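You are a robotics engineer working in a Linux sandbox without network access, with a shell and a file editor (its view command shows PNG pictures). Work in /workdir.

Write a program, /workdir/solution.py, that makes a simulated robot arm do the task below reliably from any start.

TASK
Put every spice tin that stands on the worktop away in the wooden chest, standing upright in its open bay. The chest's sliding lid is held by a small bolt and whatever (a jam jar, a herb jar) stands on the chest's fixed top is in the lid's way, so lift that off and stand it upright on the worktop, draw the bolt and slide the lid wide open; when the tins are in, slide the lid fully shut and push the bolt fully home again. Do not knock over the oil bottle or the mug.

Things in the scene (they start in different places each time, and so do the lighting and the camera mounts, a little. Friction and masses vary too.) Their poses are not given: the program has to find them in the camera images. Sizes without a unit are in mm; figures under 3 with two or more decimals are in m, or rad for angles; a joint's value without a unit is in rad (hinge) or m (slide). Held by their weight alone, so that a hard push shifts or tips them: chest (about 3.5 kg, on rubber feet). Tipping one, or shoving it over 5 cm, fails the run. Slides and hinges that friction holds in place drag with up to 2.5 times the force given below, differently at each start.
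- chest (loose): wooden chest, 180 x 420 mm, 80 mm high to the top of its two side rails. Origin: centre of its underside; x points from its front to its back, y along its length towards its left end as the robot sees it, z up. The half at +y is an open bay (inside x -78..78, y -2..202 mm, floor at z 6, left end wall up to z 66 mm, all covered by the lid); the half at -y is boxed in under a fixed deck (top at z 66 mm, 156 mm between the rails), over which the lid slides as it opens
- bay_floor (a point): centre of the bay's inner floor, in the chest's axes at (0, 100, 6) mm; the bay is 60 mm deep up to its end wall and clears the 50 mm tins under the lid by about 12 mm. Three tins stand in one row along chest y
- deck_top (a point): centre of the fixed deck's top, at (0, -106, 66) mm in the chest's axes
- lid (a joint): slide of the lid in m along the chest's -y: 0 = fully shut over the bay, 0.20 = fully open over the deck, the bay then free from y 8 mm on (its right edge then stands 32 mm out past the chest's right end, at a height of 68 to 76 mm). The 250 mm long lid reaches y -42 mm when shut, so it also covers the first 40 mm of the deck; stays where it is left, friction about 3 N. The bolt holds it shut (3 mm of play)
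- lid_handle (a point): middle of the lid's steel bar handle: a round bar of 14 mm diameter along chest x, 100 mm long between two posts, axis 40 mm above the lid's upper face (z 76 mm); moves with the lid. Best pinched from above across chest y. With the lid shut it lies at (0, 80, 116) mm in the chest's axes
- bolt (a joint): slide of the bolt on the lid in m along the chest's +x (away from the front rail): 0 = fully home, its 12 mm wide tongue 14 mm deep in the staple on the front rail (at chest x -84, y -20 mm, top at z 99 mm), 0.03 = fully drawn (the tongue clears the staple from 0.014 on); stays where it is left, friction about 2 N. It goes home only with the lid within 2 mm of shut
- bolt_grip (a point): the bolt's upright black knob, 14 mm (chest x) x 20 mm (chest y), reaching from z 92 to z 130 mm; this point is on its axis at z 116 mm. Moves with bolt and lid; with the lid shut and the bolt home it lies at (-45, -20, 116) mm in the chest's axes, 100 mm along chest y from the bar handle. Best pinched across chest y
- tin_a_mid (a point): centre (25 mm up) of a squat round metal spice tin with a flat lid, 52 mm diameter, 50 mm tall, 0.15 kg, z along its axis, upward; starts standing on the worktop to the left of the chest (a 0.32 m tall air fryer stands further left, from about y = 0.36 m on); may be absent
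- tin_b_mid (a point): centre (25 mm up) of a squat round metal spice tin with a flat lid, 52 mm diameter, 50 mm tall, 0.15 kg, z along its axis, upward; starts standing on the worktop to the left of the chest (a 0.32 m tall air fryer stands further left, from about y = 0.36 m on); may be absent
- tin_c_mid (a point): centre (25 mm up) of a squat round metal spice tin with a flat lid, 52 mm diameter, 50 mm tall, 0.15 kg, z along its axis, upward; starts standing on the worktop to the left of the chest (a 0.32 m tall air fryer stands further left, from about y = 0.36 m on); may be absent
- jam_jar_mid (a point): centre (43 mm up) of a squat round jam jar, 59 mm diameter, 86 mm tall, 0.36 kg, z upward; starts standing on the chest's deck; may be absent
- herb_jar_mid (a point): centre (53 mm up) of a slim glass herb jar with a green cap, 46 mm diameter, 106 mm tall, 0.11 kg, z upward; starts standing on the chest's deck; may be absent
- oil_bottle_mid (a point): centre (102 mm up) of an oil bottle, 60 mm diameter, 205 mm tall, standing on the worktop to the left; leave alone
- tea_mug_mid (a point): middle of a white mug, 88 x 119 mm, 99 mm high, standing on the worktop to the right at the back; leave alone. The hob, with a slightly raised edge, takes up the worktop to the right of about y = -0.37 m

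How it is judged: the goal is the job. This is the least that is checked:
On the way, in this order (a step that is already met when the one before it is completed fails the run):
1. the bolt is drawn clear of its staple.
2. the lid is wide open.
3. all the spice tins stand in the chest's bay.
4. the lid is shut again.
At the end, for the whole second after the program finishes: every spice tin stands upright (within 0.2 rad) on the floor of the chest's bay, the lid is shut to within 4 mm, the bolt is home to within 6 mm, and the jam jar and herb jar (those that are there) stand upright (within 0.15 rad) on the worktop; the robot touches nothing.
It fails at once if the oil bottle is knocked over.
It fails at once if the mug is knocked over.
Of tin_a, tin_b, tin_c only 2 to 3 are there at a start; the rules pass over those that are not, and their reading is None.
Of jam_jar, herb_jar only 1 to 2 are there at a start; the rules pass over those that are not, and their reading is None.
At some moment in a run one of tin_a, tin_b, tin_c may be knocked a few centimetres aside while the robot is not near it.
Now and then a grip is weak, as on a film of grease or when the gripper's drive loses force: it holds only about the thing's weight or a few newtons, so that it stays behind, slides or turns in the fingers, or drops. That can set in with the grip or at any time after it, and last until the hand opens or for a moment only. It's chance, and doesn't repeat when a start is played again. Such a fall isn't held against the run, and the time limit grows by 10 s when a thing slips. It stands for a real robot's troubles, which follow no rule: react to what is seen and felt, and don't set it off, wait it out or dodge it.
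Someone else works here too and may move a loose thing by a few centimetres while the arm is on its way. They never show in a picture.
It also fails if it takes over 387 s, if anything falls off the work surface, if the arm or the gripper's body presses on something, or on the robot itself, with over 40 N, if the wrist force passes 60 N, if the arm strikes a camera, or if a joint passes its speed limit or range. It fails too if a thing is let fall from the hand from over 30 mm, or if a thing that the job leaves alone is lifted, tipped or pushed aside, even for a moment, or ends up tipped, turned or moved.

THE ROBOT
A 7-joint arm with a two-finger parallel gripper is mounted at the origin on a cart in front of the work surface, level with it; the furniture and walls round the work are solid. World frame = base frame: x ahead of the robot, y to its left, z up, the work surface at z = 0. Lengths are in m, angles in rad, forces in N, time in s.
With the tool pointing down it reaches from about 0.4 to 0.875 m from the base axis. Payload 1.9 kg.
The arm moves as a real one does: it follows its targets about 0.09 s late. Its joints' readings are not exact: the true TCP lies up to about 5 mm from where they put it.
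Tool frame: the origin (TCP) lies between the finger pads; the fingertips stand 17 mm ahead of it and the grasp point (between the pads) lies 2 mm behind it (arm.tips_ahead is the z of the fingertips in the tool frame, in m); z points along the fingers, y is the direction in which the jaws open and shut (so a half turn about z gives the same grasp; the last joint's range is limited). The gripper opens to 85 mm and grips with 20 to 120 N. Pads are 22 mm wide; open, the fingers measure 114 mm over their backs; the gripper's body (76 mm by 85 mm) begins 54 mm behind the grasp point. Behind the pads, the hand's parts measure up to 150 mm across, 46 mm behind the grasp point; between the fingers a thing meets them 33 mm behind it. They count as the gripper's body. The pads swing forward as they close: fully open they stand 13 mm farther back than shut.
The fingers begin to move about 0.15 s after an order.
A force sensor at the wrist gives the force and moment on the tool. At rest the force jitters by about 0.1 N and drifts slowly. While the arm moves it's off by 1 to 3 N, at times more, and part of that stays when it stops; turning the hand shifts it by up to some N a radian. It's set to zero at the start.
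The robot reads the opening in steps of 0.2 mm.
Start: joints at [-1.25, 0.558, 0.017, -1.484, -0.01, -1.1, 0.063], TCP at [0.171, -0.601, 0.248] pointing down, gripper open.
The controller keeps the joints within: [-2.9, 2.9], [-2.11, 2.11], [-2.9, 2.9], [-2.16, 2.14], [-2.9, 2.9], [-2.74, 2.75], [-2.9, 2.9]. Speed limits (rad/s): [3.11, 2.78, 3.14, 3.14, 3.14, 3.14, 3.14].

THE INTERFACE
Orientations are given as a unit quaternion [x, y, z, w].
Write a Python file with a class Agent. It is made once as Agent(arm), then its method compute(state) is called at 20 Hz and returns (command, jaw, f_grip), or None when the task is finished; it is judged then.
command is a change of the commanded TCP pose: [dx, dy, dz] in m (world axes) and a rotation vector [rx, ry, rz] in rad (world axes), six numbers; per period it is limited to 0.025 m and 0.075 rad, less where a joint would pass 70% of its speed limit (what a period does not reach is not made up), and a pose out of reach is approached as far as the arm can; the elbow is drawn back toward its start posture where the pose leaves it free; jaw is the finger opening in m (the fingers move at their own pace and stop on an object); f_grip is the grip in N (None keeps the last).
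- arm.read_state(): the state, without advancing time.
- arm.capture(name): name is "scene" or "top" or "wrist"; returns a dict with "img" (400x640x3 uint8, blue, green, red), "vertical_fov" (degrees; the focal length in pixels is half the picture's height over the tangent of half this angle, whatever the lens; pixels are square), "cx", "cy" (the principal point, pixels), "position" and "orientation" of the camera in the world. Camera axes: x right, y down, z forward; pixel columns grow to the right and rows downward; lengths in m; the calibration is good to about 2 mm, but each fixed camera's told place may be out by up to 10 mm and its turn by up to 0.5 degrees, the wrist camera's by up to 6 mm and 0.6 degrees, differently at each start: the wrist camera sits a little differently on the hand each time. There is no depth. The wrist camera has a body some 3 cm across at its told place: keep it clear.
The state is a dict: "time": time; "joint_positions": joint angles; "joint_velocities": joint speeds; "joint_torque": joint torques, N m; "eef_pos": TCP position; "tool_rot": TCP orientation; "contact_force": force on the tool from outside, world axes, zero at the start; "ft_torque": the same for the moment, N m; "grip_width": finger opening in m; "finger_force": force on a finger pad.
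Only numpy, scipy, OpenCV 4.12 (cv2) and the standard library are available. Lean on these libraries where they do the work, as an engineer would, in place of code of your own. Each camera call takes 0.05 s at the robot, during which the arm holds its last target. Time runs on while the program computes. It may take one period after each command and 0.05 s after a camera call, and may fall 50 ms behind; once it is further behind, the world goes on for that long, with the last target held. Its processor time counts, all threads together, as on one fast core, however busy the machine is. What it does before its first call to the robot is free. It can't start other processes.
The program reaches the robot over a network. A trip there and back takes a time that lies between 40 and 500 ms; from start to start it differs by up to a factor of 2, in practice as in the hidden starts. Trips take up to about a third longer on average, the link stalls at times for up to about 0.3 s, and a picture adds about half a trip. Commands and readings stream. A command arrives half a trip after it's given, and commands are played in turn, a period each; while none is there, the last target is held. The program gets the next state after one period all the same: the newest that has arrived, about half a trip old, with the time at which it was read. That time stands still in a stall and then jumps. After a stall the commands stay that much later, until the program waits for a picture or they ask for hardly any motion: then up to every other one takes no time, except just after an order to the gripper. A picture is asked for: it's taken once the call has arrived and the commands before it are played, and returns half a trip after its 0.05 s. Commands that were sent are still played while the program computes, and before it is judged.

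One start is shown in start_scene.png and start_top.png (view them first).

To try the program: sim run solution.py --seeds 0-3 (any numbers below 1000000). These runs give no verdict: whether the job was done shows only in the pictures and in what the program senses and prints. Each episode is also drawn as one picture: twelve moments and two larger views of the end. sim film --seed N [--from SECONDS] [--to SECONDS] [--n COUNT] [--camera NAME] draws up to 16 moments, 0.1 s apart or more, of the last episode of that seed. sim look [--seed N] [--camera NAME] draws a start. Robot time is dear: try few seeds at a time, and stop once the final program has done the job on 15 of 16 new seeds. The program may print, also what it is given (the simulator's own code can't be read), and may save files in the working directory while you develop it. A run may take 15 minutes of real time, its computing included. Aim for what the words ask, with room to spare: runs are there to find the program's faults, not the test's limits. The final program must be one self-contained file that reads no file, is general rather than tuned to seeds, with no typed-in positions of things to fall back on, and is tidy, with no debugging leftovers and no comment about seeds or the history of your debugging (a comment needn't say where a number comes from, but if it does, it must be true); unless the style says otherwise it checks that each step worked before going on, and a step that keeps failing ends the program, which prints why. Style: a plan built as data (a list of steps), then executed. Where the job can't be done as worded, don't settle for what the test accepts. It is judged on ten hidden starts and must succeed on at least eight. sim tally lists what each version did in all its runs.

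```bash
cd /workdir; ls -la; sim --help; sim run --help; sim look --help; sim film --help; nproc; python3 -V
```

View /workdir/start_scene.png

View /workdir/start_top.png

```text
total 804
drwxr-xr-x  3 agent agent   4096 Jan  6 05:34 .
drwxr-xr-x 23 root  root    4096 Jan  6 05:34 ..
drwxr-xr-x  2 agent agent   4096 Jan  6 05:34 pics
-rw-r--r--  1 agent agent 349232 Jan  1  1970 start_scene.png
-rw-r--r--  1 agent agent 455154 Jan  1  1970 start_top.png
usage: sim [-h] {run,look,film,tally} ...

positional arguments:
  {run,look,film,tally}

options:
  -h, --help            show this help message and exit
usage: sim run [-h] [--seeds SEEDS] [--film] program

positional arguments:
  program

options:
  -h, --help     show this help message and exit
  --seeds SEEDS
  --film
usage: sim look [-h] [--seed SEED] [--camera CAMERA]

options:
  -h, --help       show this help message and exit
  --seed SEED
  --camera CAMERA
usage: sim film [-h] [--seed SEED] [--from START] [--to STOP] [--n N]
                [--camera CAMERA]

options:
  -h, --help       show this help message and exit
  --seed SEED
  --from START
  --to STOP
  --n N
  --camera CAMERA
4
Python 3.13.15
```

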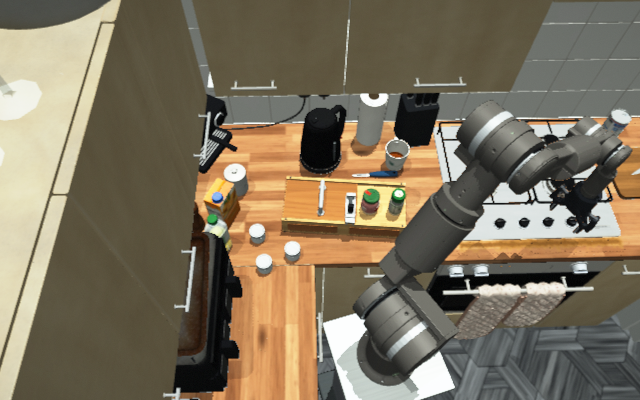

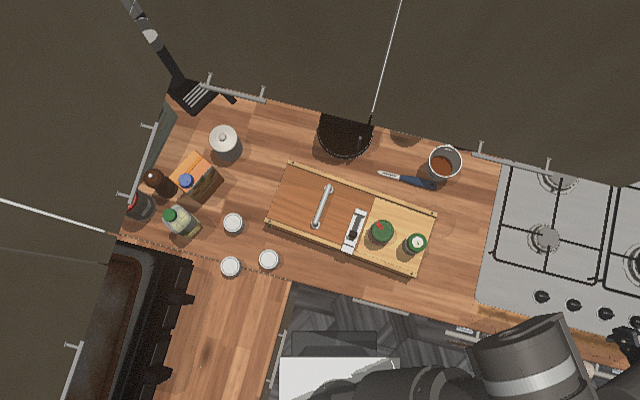

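```bash
cd /workdir; ls pics; sim tally; mkdir -p dev; cat > dev/probe.py <<'E'
import numpy as np, cv2, pickle, time, os
class Agent:
    def __init__(s, arm):
        s.arm=arm
        print([a for a in dir(arm) if not a.startswith('_')], arm.tips_ahead)
    def compute(s, st):
        print(st)
        d={n:s.arm.capture(n) for n in ('scene','top','wrist')}
        for n in d: print(n,{k:v for k,v in d[n].items() if k!='img'})
        print(s.arm.read_state()['time'], os.getcwd())
        pickle.dump(d,open('/workdir/dev/start_%d.pkl'%int(d['top']['position'][0]*1e6),'wb'))
        return None
E
time sim run dev/probe.py --seeds 0-7; ls dev pics
```

```text
no runs yet
seed 0: ran (3.58 s)
  peaks (forces smoothed over 0.04 s; joint_speed as a share of its limit): {'wrist_N': 0.02, 'joint_speed': 0.0}
  printed:
    ['PlanningError', 'capture', 'read_state', 'tips_ahead'] 0.017
    {'time': 0.0, 'joint_positions': array([-1.24980201,  0.55888427,  0.01739608, -1.48482234, -0.01020898,
           -1.09960273,  0.06260382]), 'joint_velocities': array([-0.00308288, -0.00118225, -0.002863  ,  0.00030758,  0.00161463,
            0.00414406,  0.00049769]), 'joint_torque': array([-4.89958490e-03, -5.07632866e+01, -2.41259252e+00,  1.49007064e+01,
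           -7.11632683e-01, -2.19283847e-02,  4.90319656e-03]), 'eef_pos': array([ 0.17138009, -0.60072981,  0.2474019 ]), 'tool_rot': array([ 7.98199420e-01, -6.02392746e-01, -6.41496506e-04, -5.04713792e-04]), 'contact_force': array([0., 0., 0.]), 'ft_torque': array([-0.00185138, -0.00119754, -0.00278477]), 'finger_force': 0.0, 'grip_width': 0.08534499999999999}
    scene {'vertical_fov': 43.84549426653938, 'cx': 321.0406023525769, 'cy': 198.27091834686107, 'position': array([-0.31051161,  0.29073964,  1.52045631]), 'orientation': array([-0.55608237,  0.7869478 , -0.21256576,  0.16217693])}
    top {'vertical_fov': 42.14690898670782, 'cx': 320.6336161643084, 'cy': 200.08748728144712, 'position': array([0.33180937, 0.06530063, 1.39459905]), 'orientation': array([-0.70467789,  0.7047331 , -0.05889362,  0.05754889])}
    wrist {'vertical_fov': 64.87011842314563, 'cx': 320.9707414699295, 'cy': 205.29321801240457, 'position': array([ 0.19754581, -0.6691962 ,  0.37266091]), 'orientation': array([-0.13692842,  0.97990439,  0.14361566, -0.02031103])}
    2.0583 /workdir
seed 1: ran (3.08 s)
  peaks (forces smoothed over 0.04 s; joint_speed as a share of its limit): {'wrist_N': 0.02, 'joint_speed': 0.0}
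  printed:
    ['PlanningError', 'capture', 'read_state', 'tips_ahead'] 0.017
    {'time': 0.0, 'joint_positions': array([-1.24979956,  0.55888652,  0.01739266, -1.48482479, -0.01020829,
           -1.09959623,  0.06259896]), 'joint_velocities': array([-2.63056436e-03, -3.35147094e-05,  3.03838895e-03,  2.98348546e-03,
            2.00290428e-03,  1.79616517e-03,  1.38387155e-03]), 'joint_torque': array([-4.18656194e-03, -5.07579811e+01, -2.41004194e+00,  1.49070220e+01,
           -7.06906550e-01, -1.98906749e-02,  4.82012563e-03]), 'eef_pos': array([ 0.17138006, -0.60073023,  0.24739981]), 'tool_rot': array([ 7.98200658e-01, -6.02391106e-01, -6.41073519e-04, -5.03752058e-04]), 'contact_force': array([0., 0., 0.]), 'ft_torque': array([ 0.00274804, -0.0062874 ,  0.00186019]), 'finger_force': 0.0, 'grip_width': 0.08534499999999999}
    scene {'vertical_fov': 43.84549426653938, 'cx': 321.0406023525769, 'cy': 198.27091834686107, 'position': array([-0.29261005,  0.31029287,  1.51929461]), 'orientation': array([-0.57423691,  0.77151482, -0.21770511,  0.16619669])}
    top {'vertical_fov': 42.14690898670782, 'cx': 320.6336161643084, 'cy': 200.08748728144712, 'position': array([0.3266385 , 0.05611998, 1.38693932]), 'orientation': array([-0.69866274,  0.71198931, -0.05064427,  0.04875206])}
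    wrist {'vertical_fov': 64.87011842314563, 'cx': 320.9707414699295, 'cy': 205.29321801240457, 'position': array([ 0.19754704, -0.66919627,  0.37266873]), 'orientation': array([-0.13692842,  0.97990439,  0.14361564, -0.02031111])}
    1.5667 /workdir
seed 2: ran (3.54 s)
  peaks (forces smoothed over 0.04 s; joint_speed as a share of its limit): {'wrist_N': 0.02, 'joint_speed': 0.0}
  printed:
    ['PlanningError', 'capture', 'read_state', 'tips_ahead'] 0.017
    {'time': 0.0, 'joint_positions': array([-1.24979625,  0.5588866 ,  0.01739424, -1.48482257, -0.01021096,
           -1.09959426,  0.0626006 ]), 'joint_velocities': array([ 0.00193849,  0.00120062,  0.00155239, -0.00194744,  0.00162106,
            0.00021788,  0.00042772]), 'joint_torque': array([-4.99529938e-03, -5.07628510e+01, -2.41797153e+00,  1.49006485e+01,
           -7.10179166e-01, -2.15683034e-02, -8.35614029e-04]), 'eef_pos': array([ 0.17138281, -0.60073142,  0.24740057]), 'tool_rot': array([ 7.98201926e-01, -6.02389429e-01, -6.39784900e-04, -5.01968062e-04]), 'contact_force': array([0., 0., 0.]), 'ft_torque': array([ 0.00069209,  0.00361065, -0.0019665 ]), 'finger_force': 0.0, 'grip_width': 0.08534499999999999}
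    scene {'vertical_fov': 43.84549426653938, 'cx': 321.0406023525769, 'cy': 198.27091834686107, 'position': array([-0.31645836,  0.29366259,  1.5250826 ]), 'orientation': array([-0.57206881,  0.7742205 , -0.21635951,  0.16281419])}
    top {'vertical_fov': 42.14690898670782, 'cx': 320.6336161643084, 'cy': 200.08748728144712, 'position': array([0.31641699, 0.04668249, 1.42027729]), 'orientation': array([-0.69396807,  0.71541326, -0.05518942,  0.05955093])}
    wrist {'vertical_fov': 64.87011842314563, 'cx': 320.9707414699295, 'cy': 205.29321801240457, 'position': array([ 0.1975494 , -0.66918592,  0.37267623]), 'orientation': array([-0.1369284 ,  0.9799044 ,  0.1436156 , -0.02031114])}
    1.9333 /workdir
seed 3: ran (3.28 s)
  peaks (forces smoothed over 0.04 s; joint_speed as a share of its limit): {'wrist_N': 0.02, 'joint_speed': 0.0}
  printed:
    ['PlanningError', 'capture', 'read_state', 'tips_ahead'] 0.017
    {'time': 0.0, 'joint_positions': array([-1.24979864,  0.55888616,  0.01739178, -1.48482285, -0.01020498,
           -1.09959753,  0.06260137]), 'joint_velocities': array([ 3.23892180e-04,  1.81109898e-03, -9.11708973e-04, -1.22725015e-03,
            1.22480262e-04, -2.43378282e-03,  2.43489811e-05]), 'joint_torque': array([ 3.91235045e-04, -5.07605853e+01, -2.41520155e+00,  1.48958032e+01,
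           -7.10317101e-01, -1.84888186e-02,  5.92742036e-03]), 'eef_pos': array([ 0.17138112, -0.6007303 ,  0.24740062]), 'tool_rot': array([ 7.98199530e-01, -6.02392602e-01, -6.39981402e-04, -5.04506285e-04]), 'contact_force': array([0., 0., 0.]), 'ft_torque': array([-0.00182894, -0.00254256, -0.00388802]), 'finger_force': 0.0, 'grip_width': 0.08534499999999999}
    scene {'vertical_fov': 43.84549426653938, 'cx': 321.0406023525769, 'cy': 198.27091834686107, 'position': array([-0.30560384,  0.3062421 ,  1.52963617]), 'orientation': array([-0.5876698 ,  0.76211479, -0.21985837,  0.15964818])}
    top {'vertical_fov': 42.14690898670782, 'cx': 320.6336161643084, 'cy': 200.08748728144712, 'position': array([0.33120186, 0.04650538, 1.41435036]), 'orientation': array([-0.70079207,  0.70953473, -0.05170094,  0.05270623])}
    wrist {'vertical_fov': 64.87011842314563, 'cx': 320.9707414699295, 'cy': 205.29321801240457, 'position': array([ 0.19754703, -0.66919293,  0.3726661 ]), 'orientation': array([-0.1369285 ,  0.97990439,  0.14361554, -0.02031115])}
    1.8 /workdir
seed 4: ran (3.0 s)
  peaks (forces smoothed over 0.04 s; joint_speed as a share of its limit): {'wrist_N': 0.02, 'joint_speed': 0.0}
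  printed:
    ['PlanningError', 'capture', 'read_state', 'tips_ahead'] 0.017
    {'time': 0.0, 'joint_positions': array([-1.24979898,  0.55888662,  0.01739354, -1.48482088, -0.01020777,
           -1.0995977 ,  0.06259604]), 'joint_velocities': array([-8.84033036e-04, -1.27479249e-03, -1.72133737e-03,  1.03708603e-03,
            1.30880676e-03, -1.17134323e-03,  1.63290446e-05]), 'joint_torque': array([-3.09130418e-03, -5.07671448e+01, -2.41714038e+00,  1.49016215e+01,
           -7.12730669e-01, -1.45836311e-02, -2.12088720e-03]), 'eef_pos': array([ 0.17138149, -0.60073136,  0.24740105]), 'tool_rot': array([ 7.98201858e-01, -6.02389518e-01, -6.39842208e-04, -5.03484455e-04]), 'contact_force': array([0., 0., 0.]), 'ft_torque': array([ 0.00722167, -0.0051869 ,  0.00775525]), 'finger_force': 0.0, 'grip_width': 0.08534499999999999}
    scene {'vertical_fov': 43.84549426653938, 'cx': 321.0406023525769, 'cy': 198.27091834686107, 'position': array([-0.2995431 ,  0.31583933,  1.54452849]), 'orientation': array([-0.57090265,  0.77595462, -0.21756721,  0.15693661])}
    top {'vertical_fov': 42.14690898670782, 'cx': 320.6336161643084, 'cy': 200.08748728144712, 'position': array([0.32964885, 0.05374595, 1.3817888 ]), 'orientation': array([-0.69221711,  0.71685598, -0.06104359,  0.0568037 ])}
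    wrist {'vertical_fov': 64.87011842314563, 'cx': 320.9707414699295, 'cy': 205.29321801240457, 'position': array([ 0.1975467 , -0.66919992,  0.37266925]), 'orientation': array([-0.13692844,  0.97990439,  0.14361566, -0.02031108])}
    1.5417 /workdir
seed 5: ran (3.33 s)
  peaks (forces smoothed over 0.04 s; joint_speed as a share of its limit): {'wrist_N': 0.02, 'joint_speed': 0.0}
  printed:
    ['PlanningError', 'capture', 'read_state', 'tips_ahead'] 0.017
    {'time': 0.0, 'joint_positions': array([-1.24979845,  0.55888402,  0.0173929 , -1.48482659, -0.01020731,
           -1.09960078,  0.0625953 ]), 'joint_velocities': array([-0.00150687, -0.00264309,  0.00063932,  0.00025936,  0.00148591,
           -0.00445294, -0.00177705]), 'joint_torque': array([-8.78365070e-04, -5.07684334e+01, -2.41227774e+00,  1.48933610e+01,
           -7.13688072e-01, -2.28859326e-02,  7.06831863e-03]), 'eef_pos': array([ 0.1713804 , -0.60072789,  0.24740068]), 'tool_rot': array([ 7.98202028e-01, -6.02389288e-01, -6.42414792e-04, -5.05216475e-04]), 'contact_force': array([0., 0., 0.]), 'ft_torque': array([-0.00061031,  0.00163362,  0.00261871]), 'finger_force': 0.0, 'grip_width': 0.08534499999999999}
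    scene {'vertical_fov': 43.84549426653938, 'cx': 321.0406023525769, 'cy': 198.27091834686107, 'position': array([-0.30170007,  0.32092794,  1.52005913]), 'orientation': array([-0.5684503 ,  0.77344479, -0.22473119,  0.16775965])}
    top {'vertical_fov': 42.14690898670782, 'cx': 320.6336161643084, 'cy': 200.08748728144712, 'position': array([0.30532463, 0.05320574, 1.41297226]), 'orientation': array([-0.69656177,  0.71226247, -0.06214243,  0.06018464])}
    wrist {'vertical_fov': 64.87011842314563, 'cx': 320.9707414699295, 'cy': 205.29321801240457, 'position': array([ 0.19754874, -0.6691855 ,  0.37267133]), 'orientation': array([-0.13692841,  0.9799044 ,  0.14361557, -0.02031111])}
    1.8417 /workdir
seed 6: ran (2.98 s)
  peaks (forces smoothed over 0.04 s; joint_speed as a share of its limit): {'wrist_N': 0.02, 'joint_speed': 0.0}
  printed:
    ['PlanningError', 'capture', 'read_state', 'tips_ahead'] 0.017
    {'time': 0.0, 'joint_positions': array([-1.24980224,  0.55888362,  0.01739282, -1.4848239 , -0.01021177,
           -1.09959469,  0.06259955]), 'joint_velocities': array([ 0.0002142 , -0.00151694, -0.00128836,  0.00126588,  0.00075204,
           -0.00136032,  0.00030926]), 'joint_torque': array([ 1.40807500e-03, -5.07582560e+01, -2.41236610e+00,  1.49016581e+01,
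           -7.16032467e-01, -1.88487400e-02,  1.11588154e-03]), 'eef_pos': array([ 0.17137802, -0.60073207,  0.24740209]), 'tool_rot': array([ 7.98200193e-01, -6.02391726e-01, -6.39697652e-04, -5.00996420e-04]), 'contact_force': array([0., 0., 0.]), 'ft_torque': array([0.00317713, 0.00115619, 0.00147357]), 'finger_force': 0.0, 'grip_width': 0.08534499999999999}
    scene {'vertical_fov': 43.84549426653938, 'cx': 321.0406023525769, 'cy': 198.27091834686107, 'position': array([-0.29184385,  0.32198102,  1.5452371 ]), 'orientation': array([-0.56097877,  0.78146613, -0.21784528,  0.16479364])}
    top {'vertical_fov': 42.14690898670782, 'cx': 320.6336161643084, 'cy': 200.08748728144712, 'position': array([0.31133594, 0.03548059, 1.41673167]), 'orientation': array([ 0.71374383, -0.69591091,  0.05565002, -0.05639874])}
    wrist {'vertical_fov': 64.87011842314563, 'cx': 320.9707414699295, 'cy': 205.29321801240457, 'position': array([ 0.19754698, -0.66919594,  0.37266793]), 'orientation': array([-0.13692844,  0.97990439,  0.14361566, -0.02031108])}
    1.5417 /workdir
seed 7: ran (2.69 s)
  peaks (forces smoothed over 0.04 s; joint_speed as a share of its limit): {'wrist_N': 0.02, 'joint_speed': 0.0}
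  printed:
    ['PlanningError', 'capture', 'read_state', 'tips_ahead'] 0.017
    {'time': 0.0, 'joint_positions': array([-1.24980134,  0.55888671,  0.01739229, -1.48482754, -0.01020775,
           -1.09959999,  0.06259942]), 'joint_velocities': array([ 0.00015031,  0.00037031,  0.00223708, -0.00146514,  0.00126231,
            0.00065838, -0.00114199]), 'joint_torque': array([ 5.98691422e-03, -5.07665299e+01, -2.42119007e+00,  1.49065679e+01,
           -7.13120765e-01, -2.76324110e-02,  5.29314458e-03]), 'eef_pos': array([ 0.1713781 , -0.60072815,  0.24739873]), 'tool_rot': array([ 7.98199825e-01, -6.02392206e-01, -6.43783688e-04, -5.05721667e-04]), 'contact_force': array([0., 0., 0.]), 'ft_torque': array([-0.00387824,  0.0025972 ,  0.00703597]), 'finger_force': 0.0, 'grip_width': 0.08534499999999999}
    scene {'vertical_fov': 43.84549426653938, 'cx': 321.0406023525769, 'cy': 198.27091834686107, 'position': array([-0.32551241,  0.3007106 ,  1.51489381]), 'orientation': array([-0.56360087,  0.77655946, -0.22517961,  0.169126  ])}
    top {'vertical_fov': 42.14690898670782, 'cx': 320.6336161643084, 'cy': 200.08748728144712, 'position': array([0.32695284, 0.06293161, 1.38469616]), 'orientation': array([-0.70077779,  0.70921523, -0.06285461,  0.04442455])}
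    wrist {'vertical_fov': 64.87011842314563, 'cx': 320.9707414699295, 'cy': 205.29321801240457, 'position': array([ 0.19754757, -0.66920114,  0.37267585]), 'orientation': array([-0.13692841,  0.97990439,  0.14361566, -0.02031111])}
    1.2583 /workdir
8 run
dev:
probe.py
start_305324.pkl
start_311335.pkl
start_316416.pkl
start_326638.pkl
start_326952.pkl
start_329648.pkl
start_331201.pkl
start_331809.pkl

pics:

real	0m13.981s
user	0m0.022s
sys	0m0.004s
```

```bash
cd /workdir/dev; i=0; for k in 331809 326638 316416 331201 329648 305324 311335 326952; do mv start_$k.pkl s$i.pkl; i=$((i+1)); done
cat > u.py <<'E'
import numpy as np, cv2, pickle
from scipy.spatial.transform import Rotation as R
def proj(c,P):
    f=200/np.tan(np.radians(c['vertical_fov'])/2)
    q=(np.asarray(P)-c['position'])@R.from_quat(c['orientation']).as_matrix()
    return np.stack([c['cx']+f*q[...,0]/q[...,2],c['cy']+f*q[...,1]/q[...,2]],-1)
def ortho(c,z,x0=0.15,x1=0.9,y0=-0.5,y1=0.65,res=0.0015,grid=True):
    xs=np.arange(x1,x0,-res);ys=np.arange(y1,y0,-res)
    Y,X=np.meshgrid(ys,xs)
    uv=proj(c,np.stack([X,Y,np.full_like(X,z)],-1)).astype(np.float32)
    im=cv2.remap(c['img'],uv[...,0],uv[...,1],cv2.INTER_CUBIC)
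    if grid:
        for x in np.arange(.2,.9,.1):
            cv2.putText(im,'%.1f'%x,(0,int((x1-x)/res)),0,.4,(0,255,255))
            for y in np.arange(-.4,.65,.1):
                cv2.drawMarker(im,(int((y1-y)/res),int((x1-x)/res)),(255,255,0),0,5)
                cv2.putText(im,'%.1f'%y,(int((y1-y)/res)-10,10),0,.4,(0,255,255))
    return im
def tile(ims,n):
    ims=list(ims)
    while len(ims)%n: ims.append(np.zeros_like(ims[0]))
    return np.vstack([np.hstack(ims[i:i+n]) for i in range(0,len(ims),n)])
E
python3 -c "
from u import *
D=[pickle.load(open('s%d.pkl'%i,'rb')) for i in range(8)]
cv2.imwrite('a.png',tile([ortho(d['top'],0) for d in D],2))
cv2.imwrite('b.png',tile([cv2.resize(d['scene']['img'][60:340,150:500],None,fx=2,fy=2,interpolation=cv2.INTER_CUBIC) for d in D[:6]],3))
cv2.imwrite('c.png',D[0]['wrist']['img'])
"
```

View /workdir/dev/a.png

View /workdir/dev/b.png

View /workdir/dev/c.png

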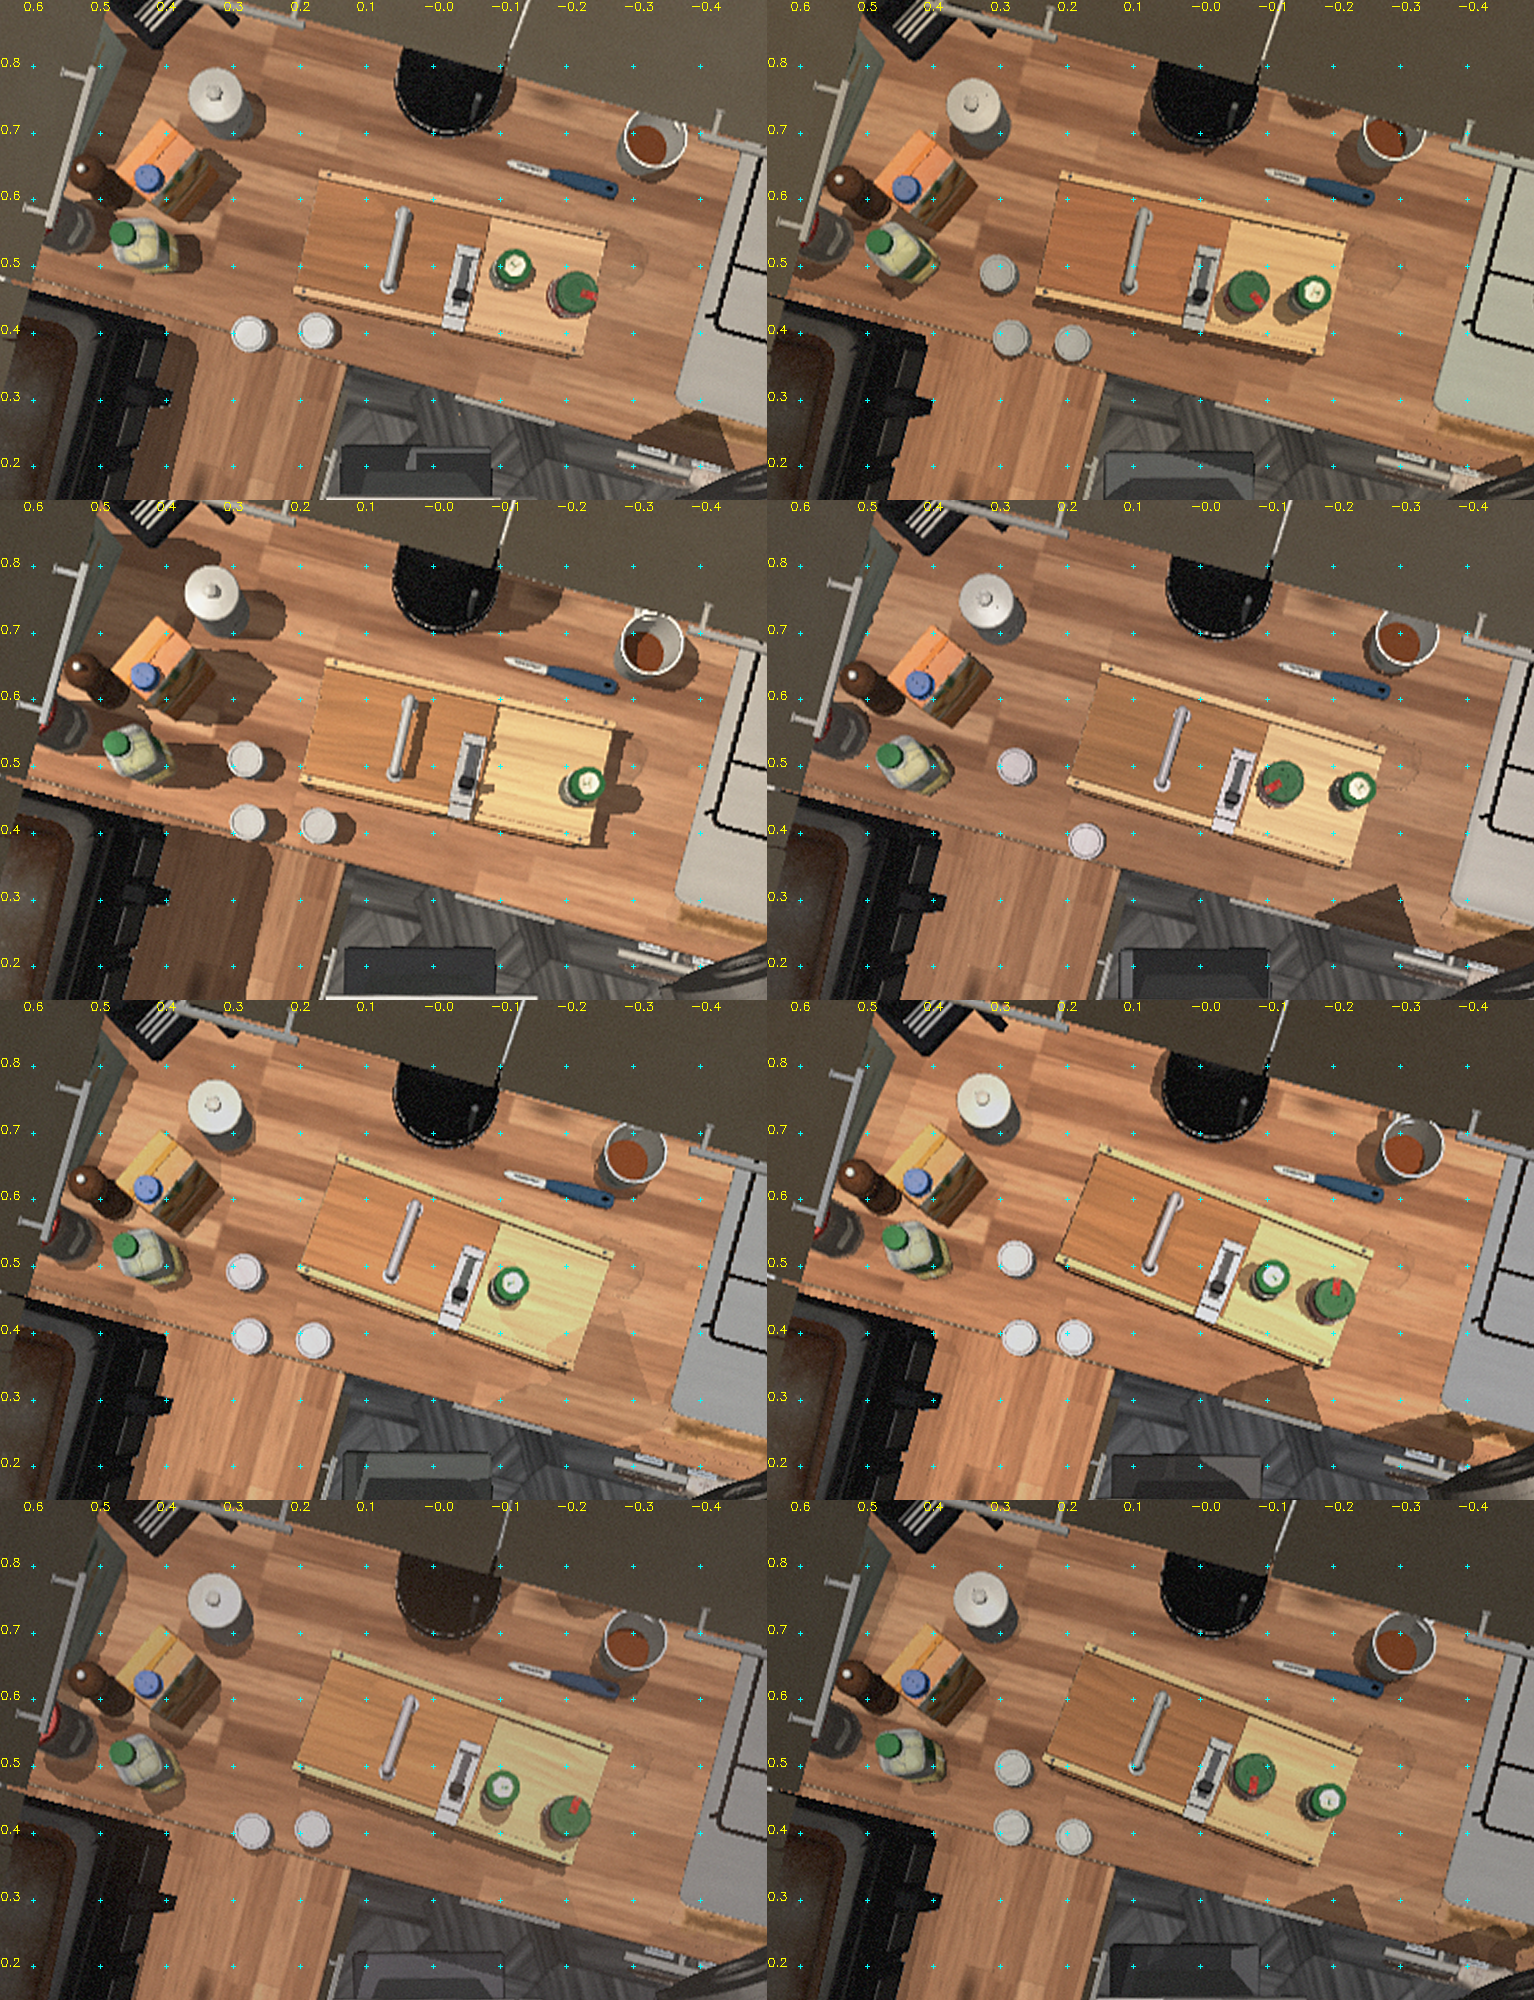

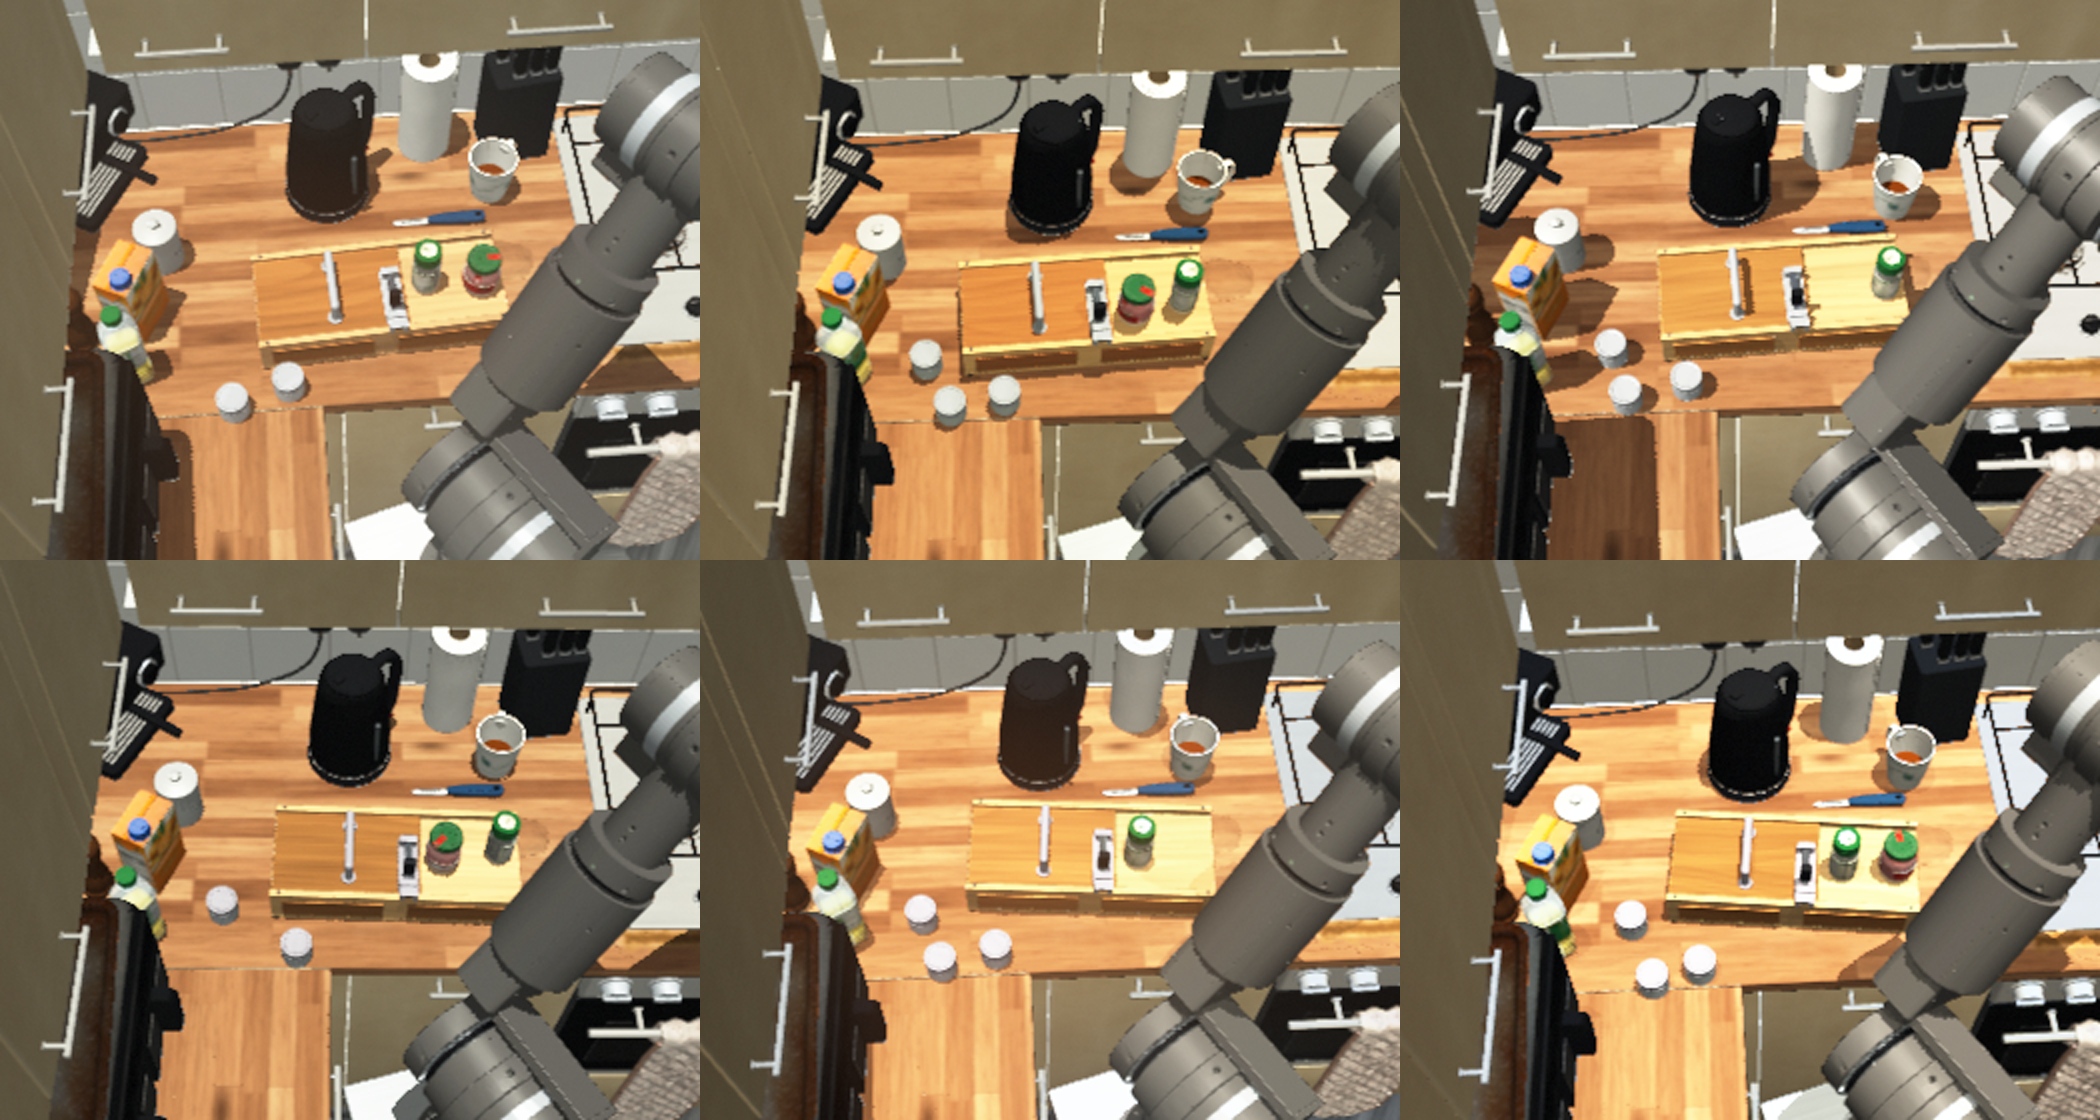

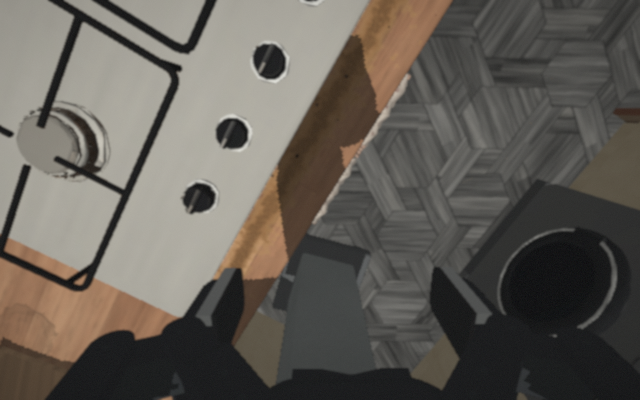

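```bash
cd /workdir/dev; python3 -c "
from u import *
d=pickle.load(open('s0.pkl','rb'))
cv2.imwrite('a.png',np.vstack([cv2.resize(d[k]['img'],None,fx=2,fy=2,interpolation=cv2.INTER_CUBIC) for k in ('top','scene')]))
"
```

View /workdir/dev/a.png

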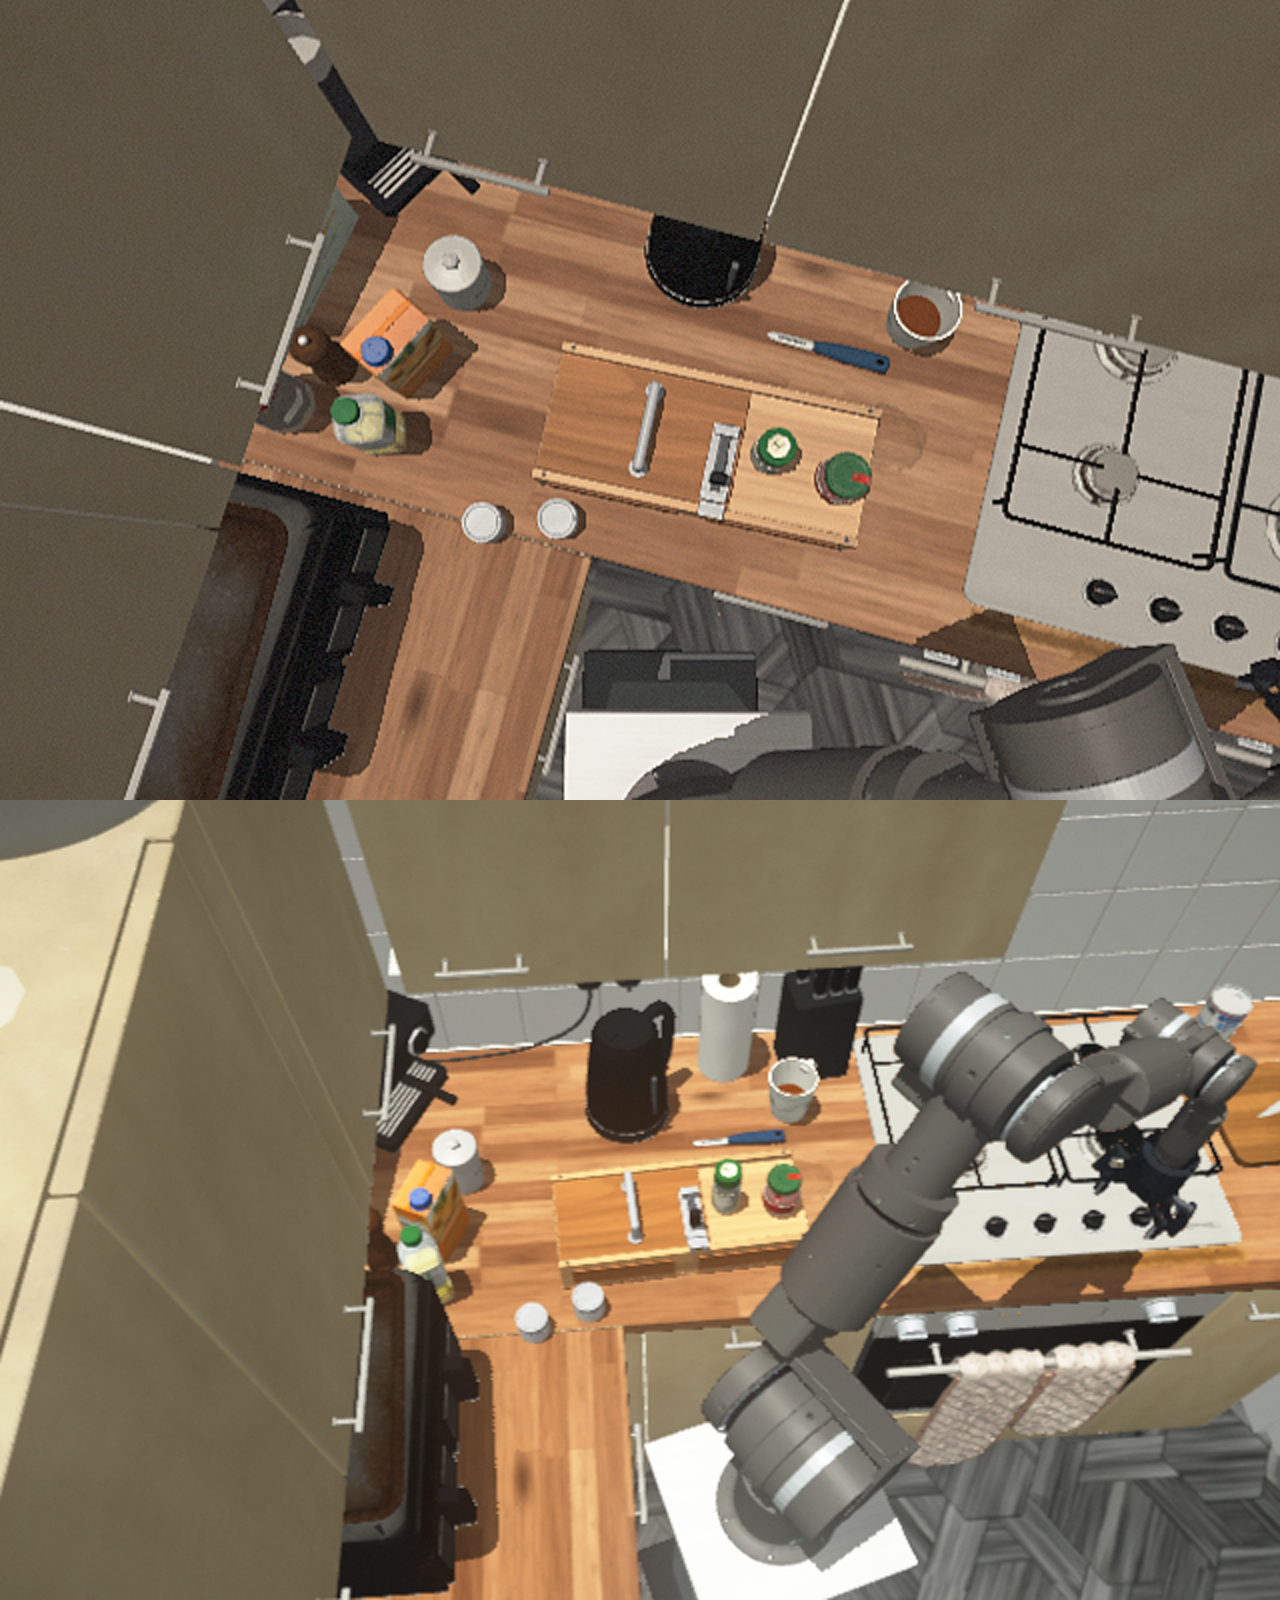

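```bash
cd /workdir/dev; cat >> u.py <<'E'
def ray(c,uv):
    f=200/np.tan(np.radians(c['vertical_fov'])/2)
    d=R.from_quat(c['orientation']).apply([(uv[0]-c['cx'])/f,(uv[1]-c['cy'])/f,1]);return d/np.linalg.norm(d)
def tri(obs):
    A=0;b=0
    for c,uv in obs:
        d=ray(c,uv);M=np.eye(3)-np.outer(d,d);A=A+M;b=b+M@c['position']
    p=np.linalg.solve(A,b);return p.round(4),[ (proj(c,p)-uv).round(1) for c,uv in obs]
E
python3 -c "
from u import *
d=pickle.load(open('s0.pkl','rb'))
for n,a,b in [('h1',(548,191),(528,968)),('h1l',(412,157),(436,975)),('h2',(976,305),(808,952)),('h2r',(1146,348),(912,946)),('door',(763,240),(666,976)),('lh',(320,236),(392,1026)),('lh',(265,402),(385,1118)),('lh2',(165,690),(370,1300)),('oil',(346,410),(411,1236)),('carton',(376,350),(420,1197)),('sugar',(451,260),(453,1143)),('fryknob',(390,595),(478,1375)),('frytop',(300,505),(420,1275)),('corner',(590,558),(623,1327))]:
    print(n,tri([(d['top'],np.array(a)/2),(d['scene'],(np.array(b)-[0,800])/2)]))
"
```

```text
h1 (array([0.6621, 0.1417, 0.5211]), [array([2.4, 1.1]), array([-1.7, -0.3])])
h1l (array([0.6934, 0.2628, 0.5214]), [array([2.2, 1.2]), array([-1.6, -0.5])])
h2 (array([ 0.5622, -0.2326,  0.5129]), [array([1.9, 0.4]), array([-1.2,  0.2])])
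h2r (array([ 0.5251, -0.3769,  0.5098]), [array([0.2, 0. ]), array([-0.1,  0. ])])
door (array([ 0.6404, -0.0534,  0.4548]), [array([1.2, 0.4]), array([-0.8,  0. ])])
lh (array([0.6178, 0.338 , 0.5291]), [array([2.4, 1.3]), array([-1.7, -0.6])])
lh (array([0.4718, 0.3759, 0.5328]), [array([2.3, 1.1]), array([-1.7, -0.5])])
lh2 (array([0.237 , 0.4426, 0.5298]), [array([3.1, 1.1]), array([-2.3, -0.5])])
oil (array([0.5227, 0.413 , 0.1667]), [array([1.3, 0.6]), array([-1.1, -0.2])])
carton (array([0.6002, 0.3852, 0.1478]), [array([1.2, 0.6]), array([-1. , -0.2])])
sugar (array([0.737 , 0.3105, 0.0757]), [array([1.1, 0.5]), array([-0.9, -0.2])])
fryknob (array([0.3039, 0.3751, 0.0734]), [array([0.8, 0.3]), array([-0.7, -0.1])])
frytop (array([0.3974, 0.4154, 0.275 ]), [array([6.6, 3. ]), array([-5.4, -1.2])])
corner (array([ 0.3506,  0.1292, -0.0349]), [array([1.2, 0.4]), array([-1., -0.])])
```

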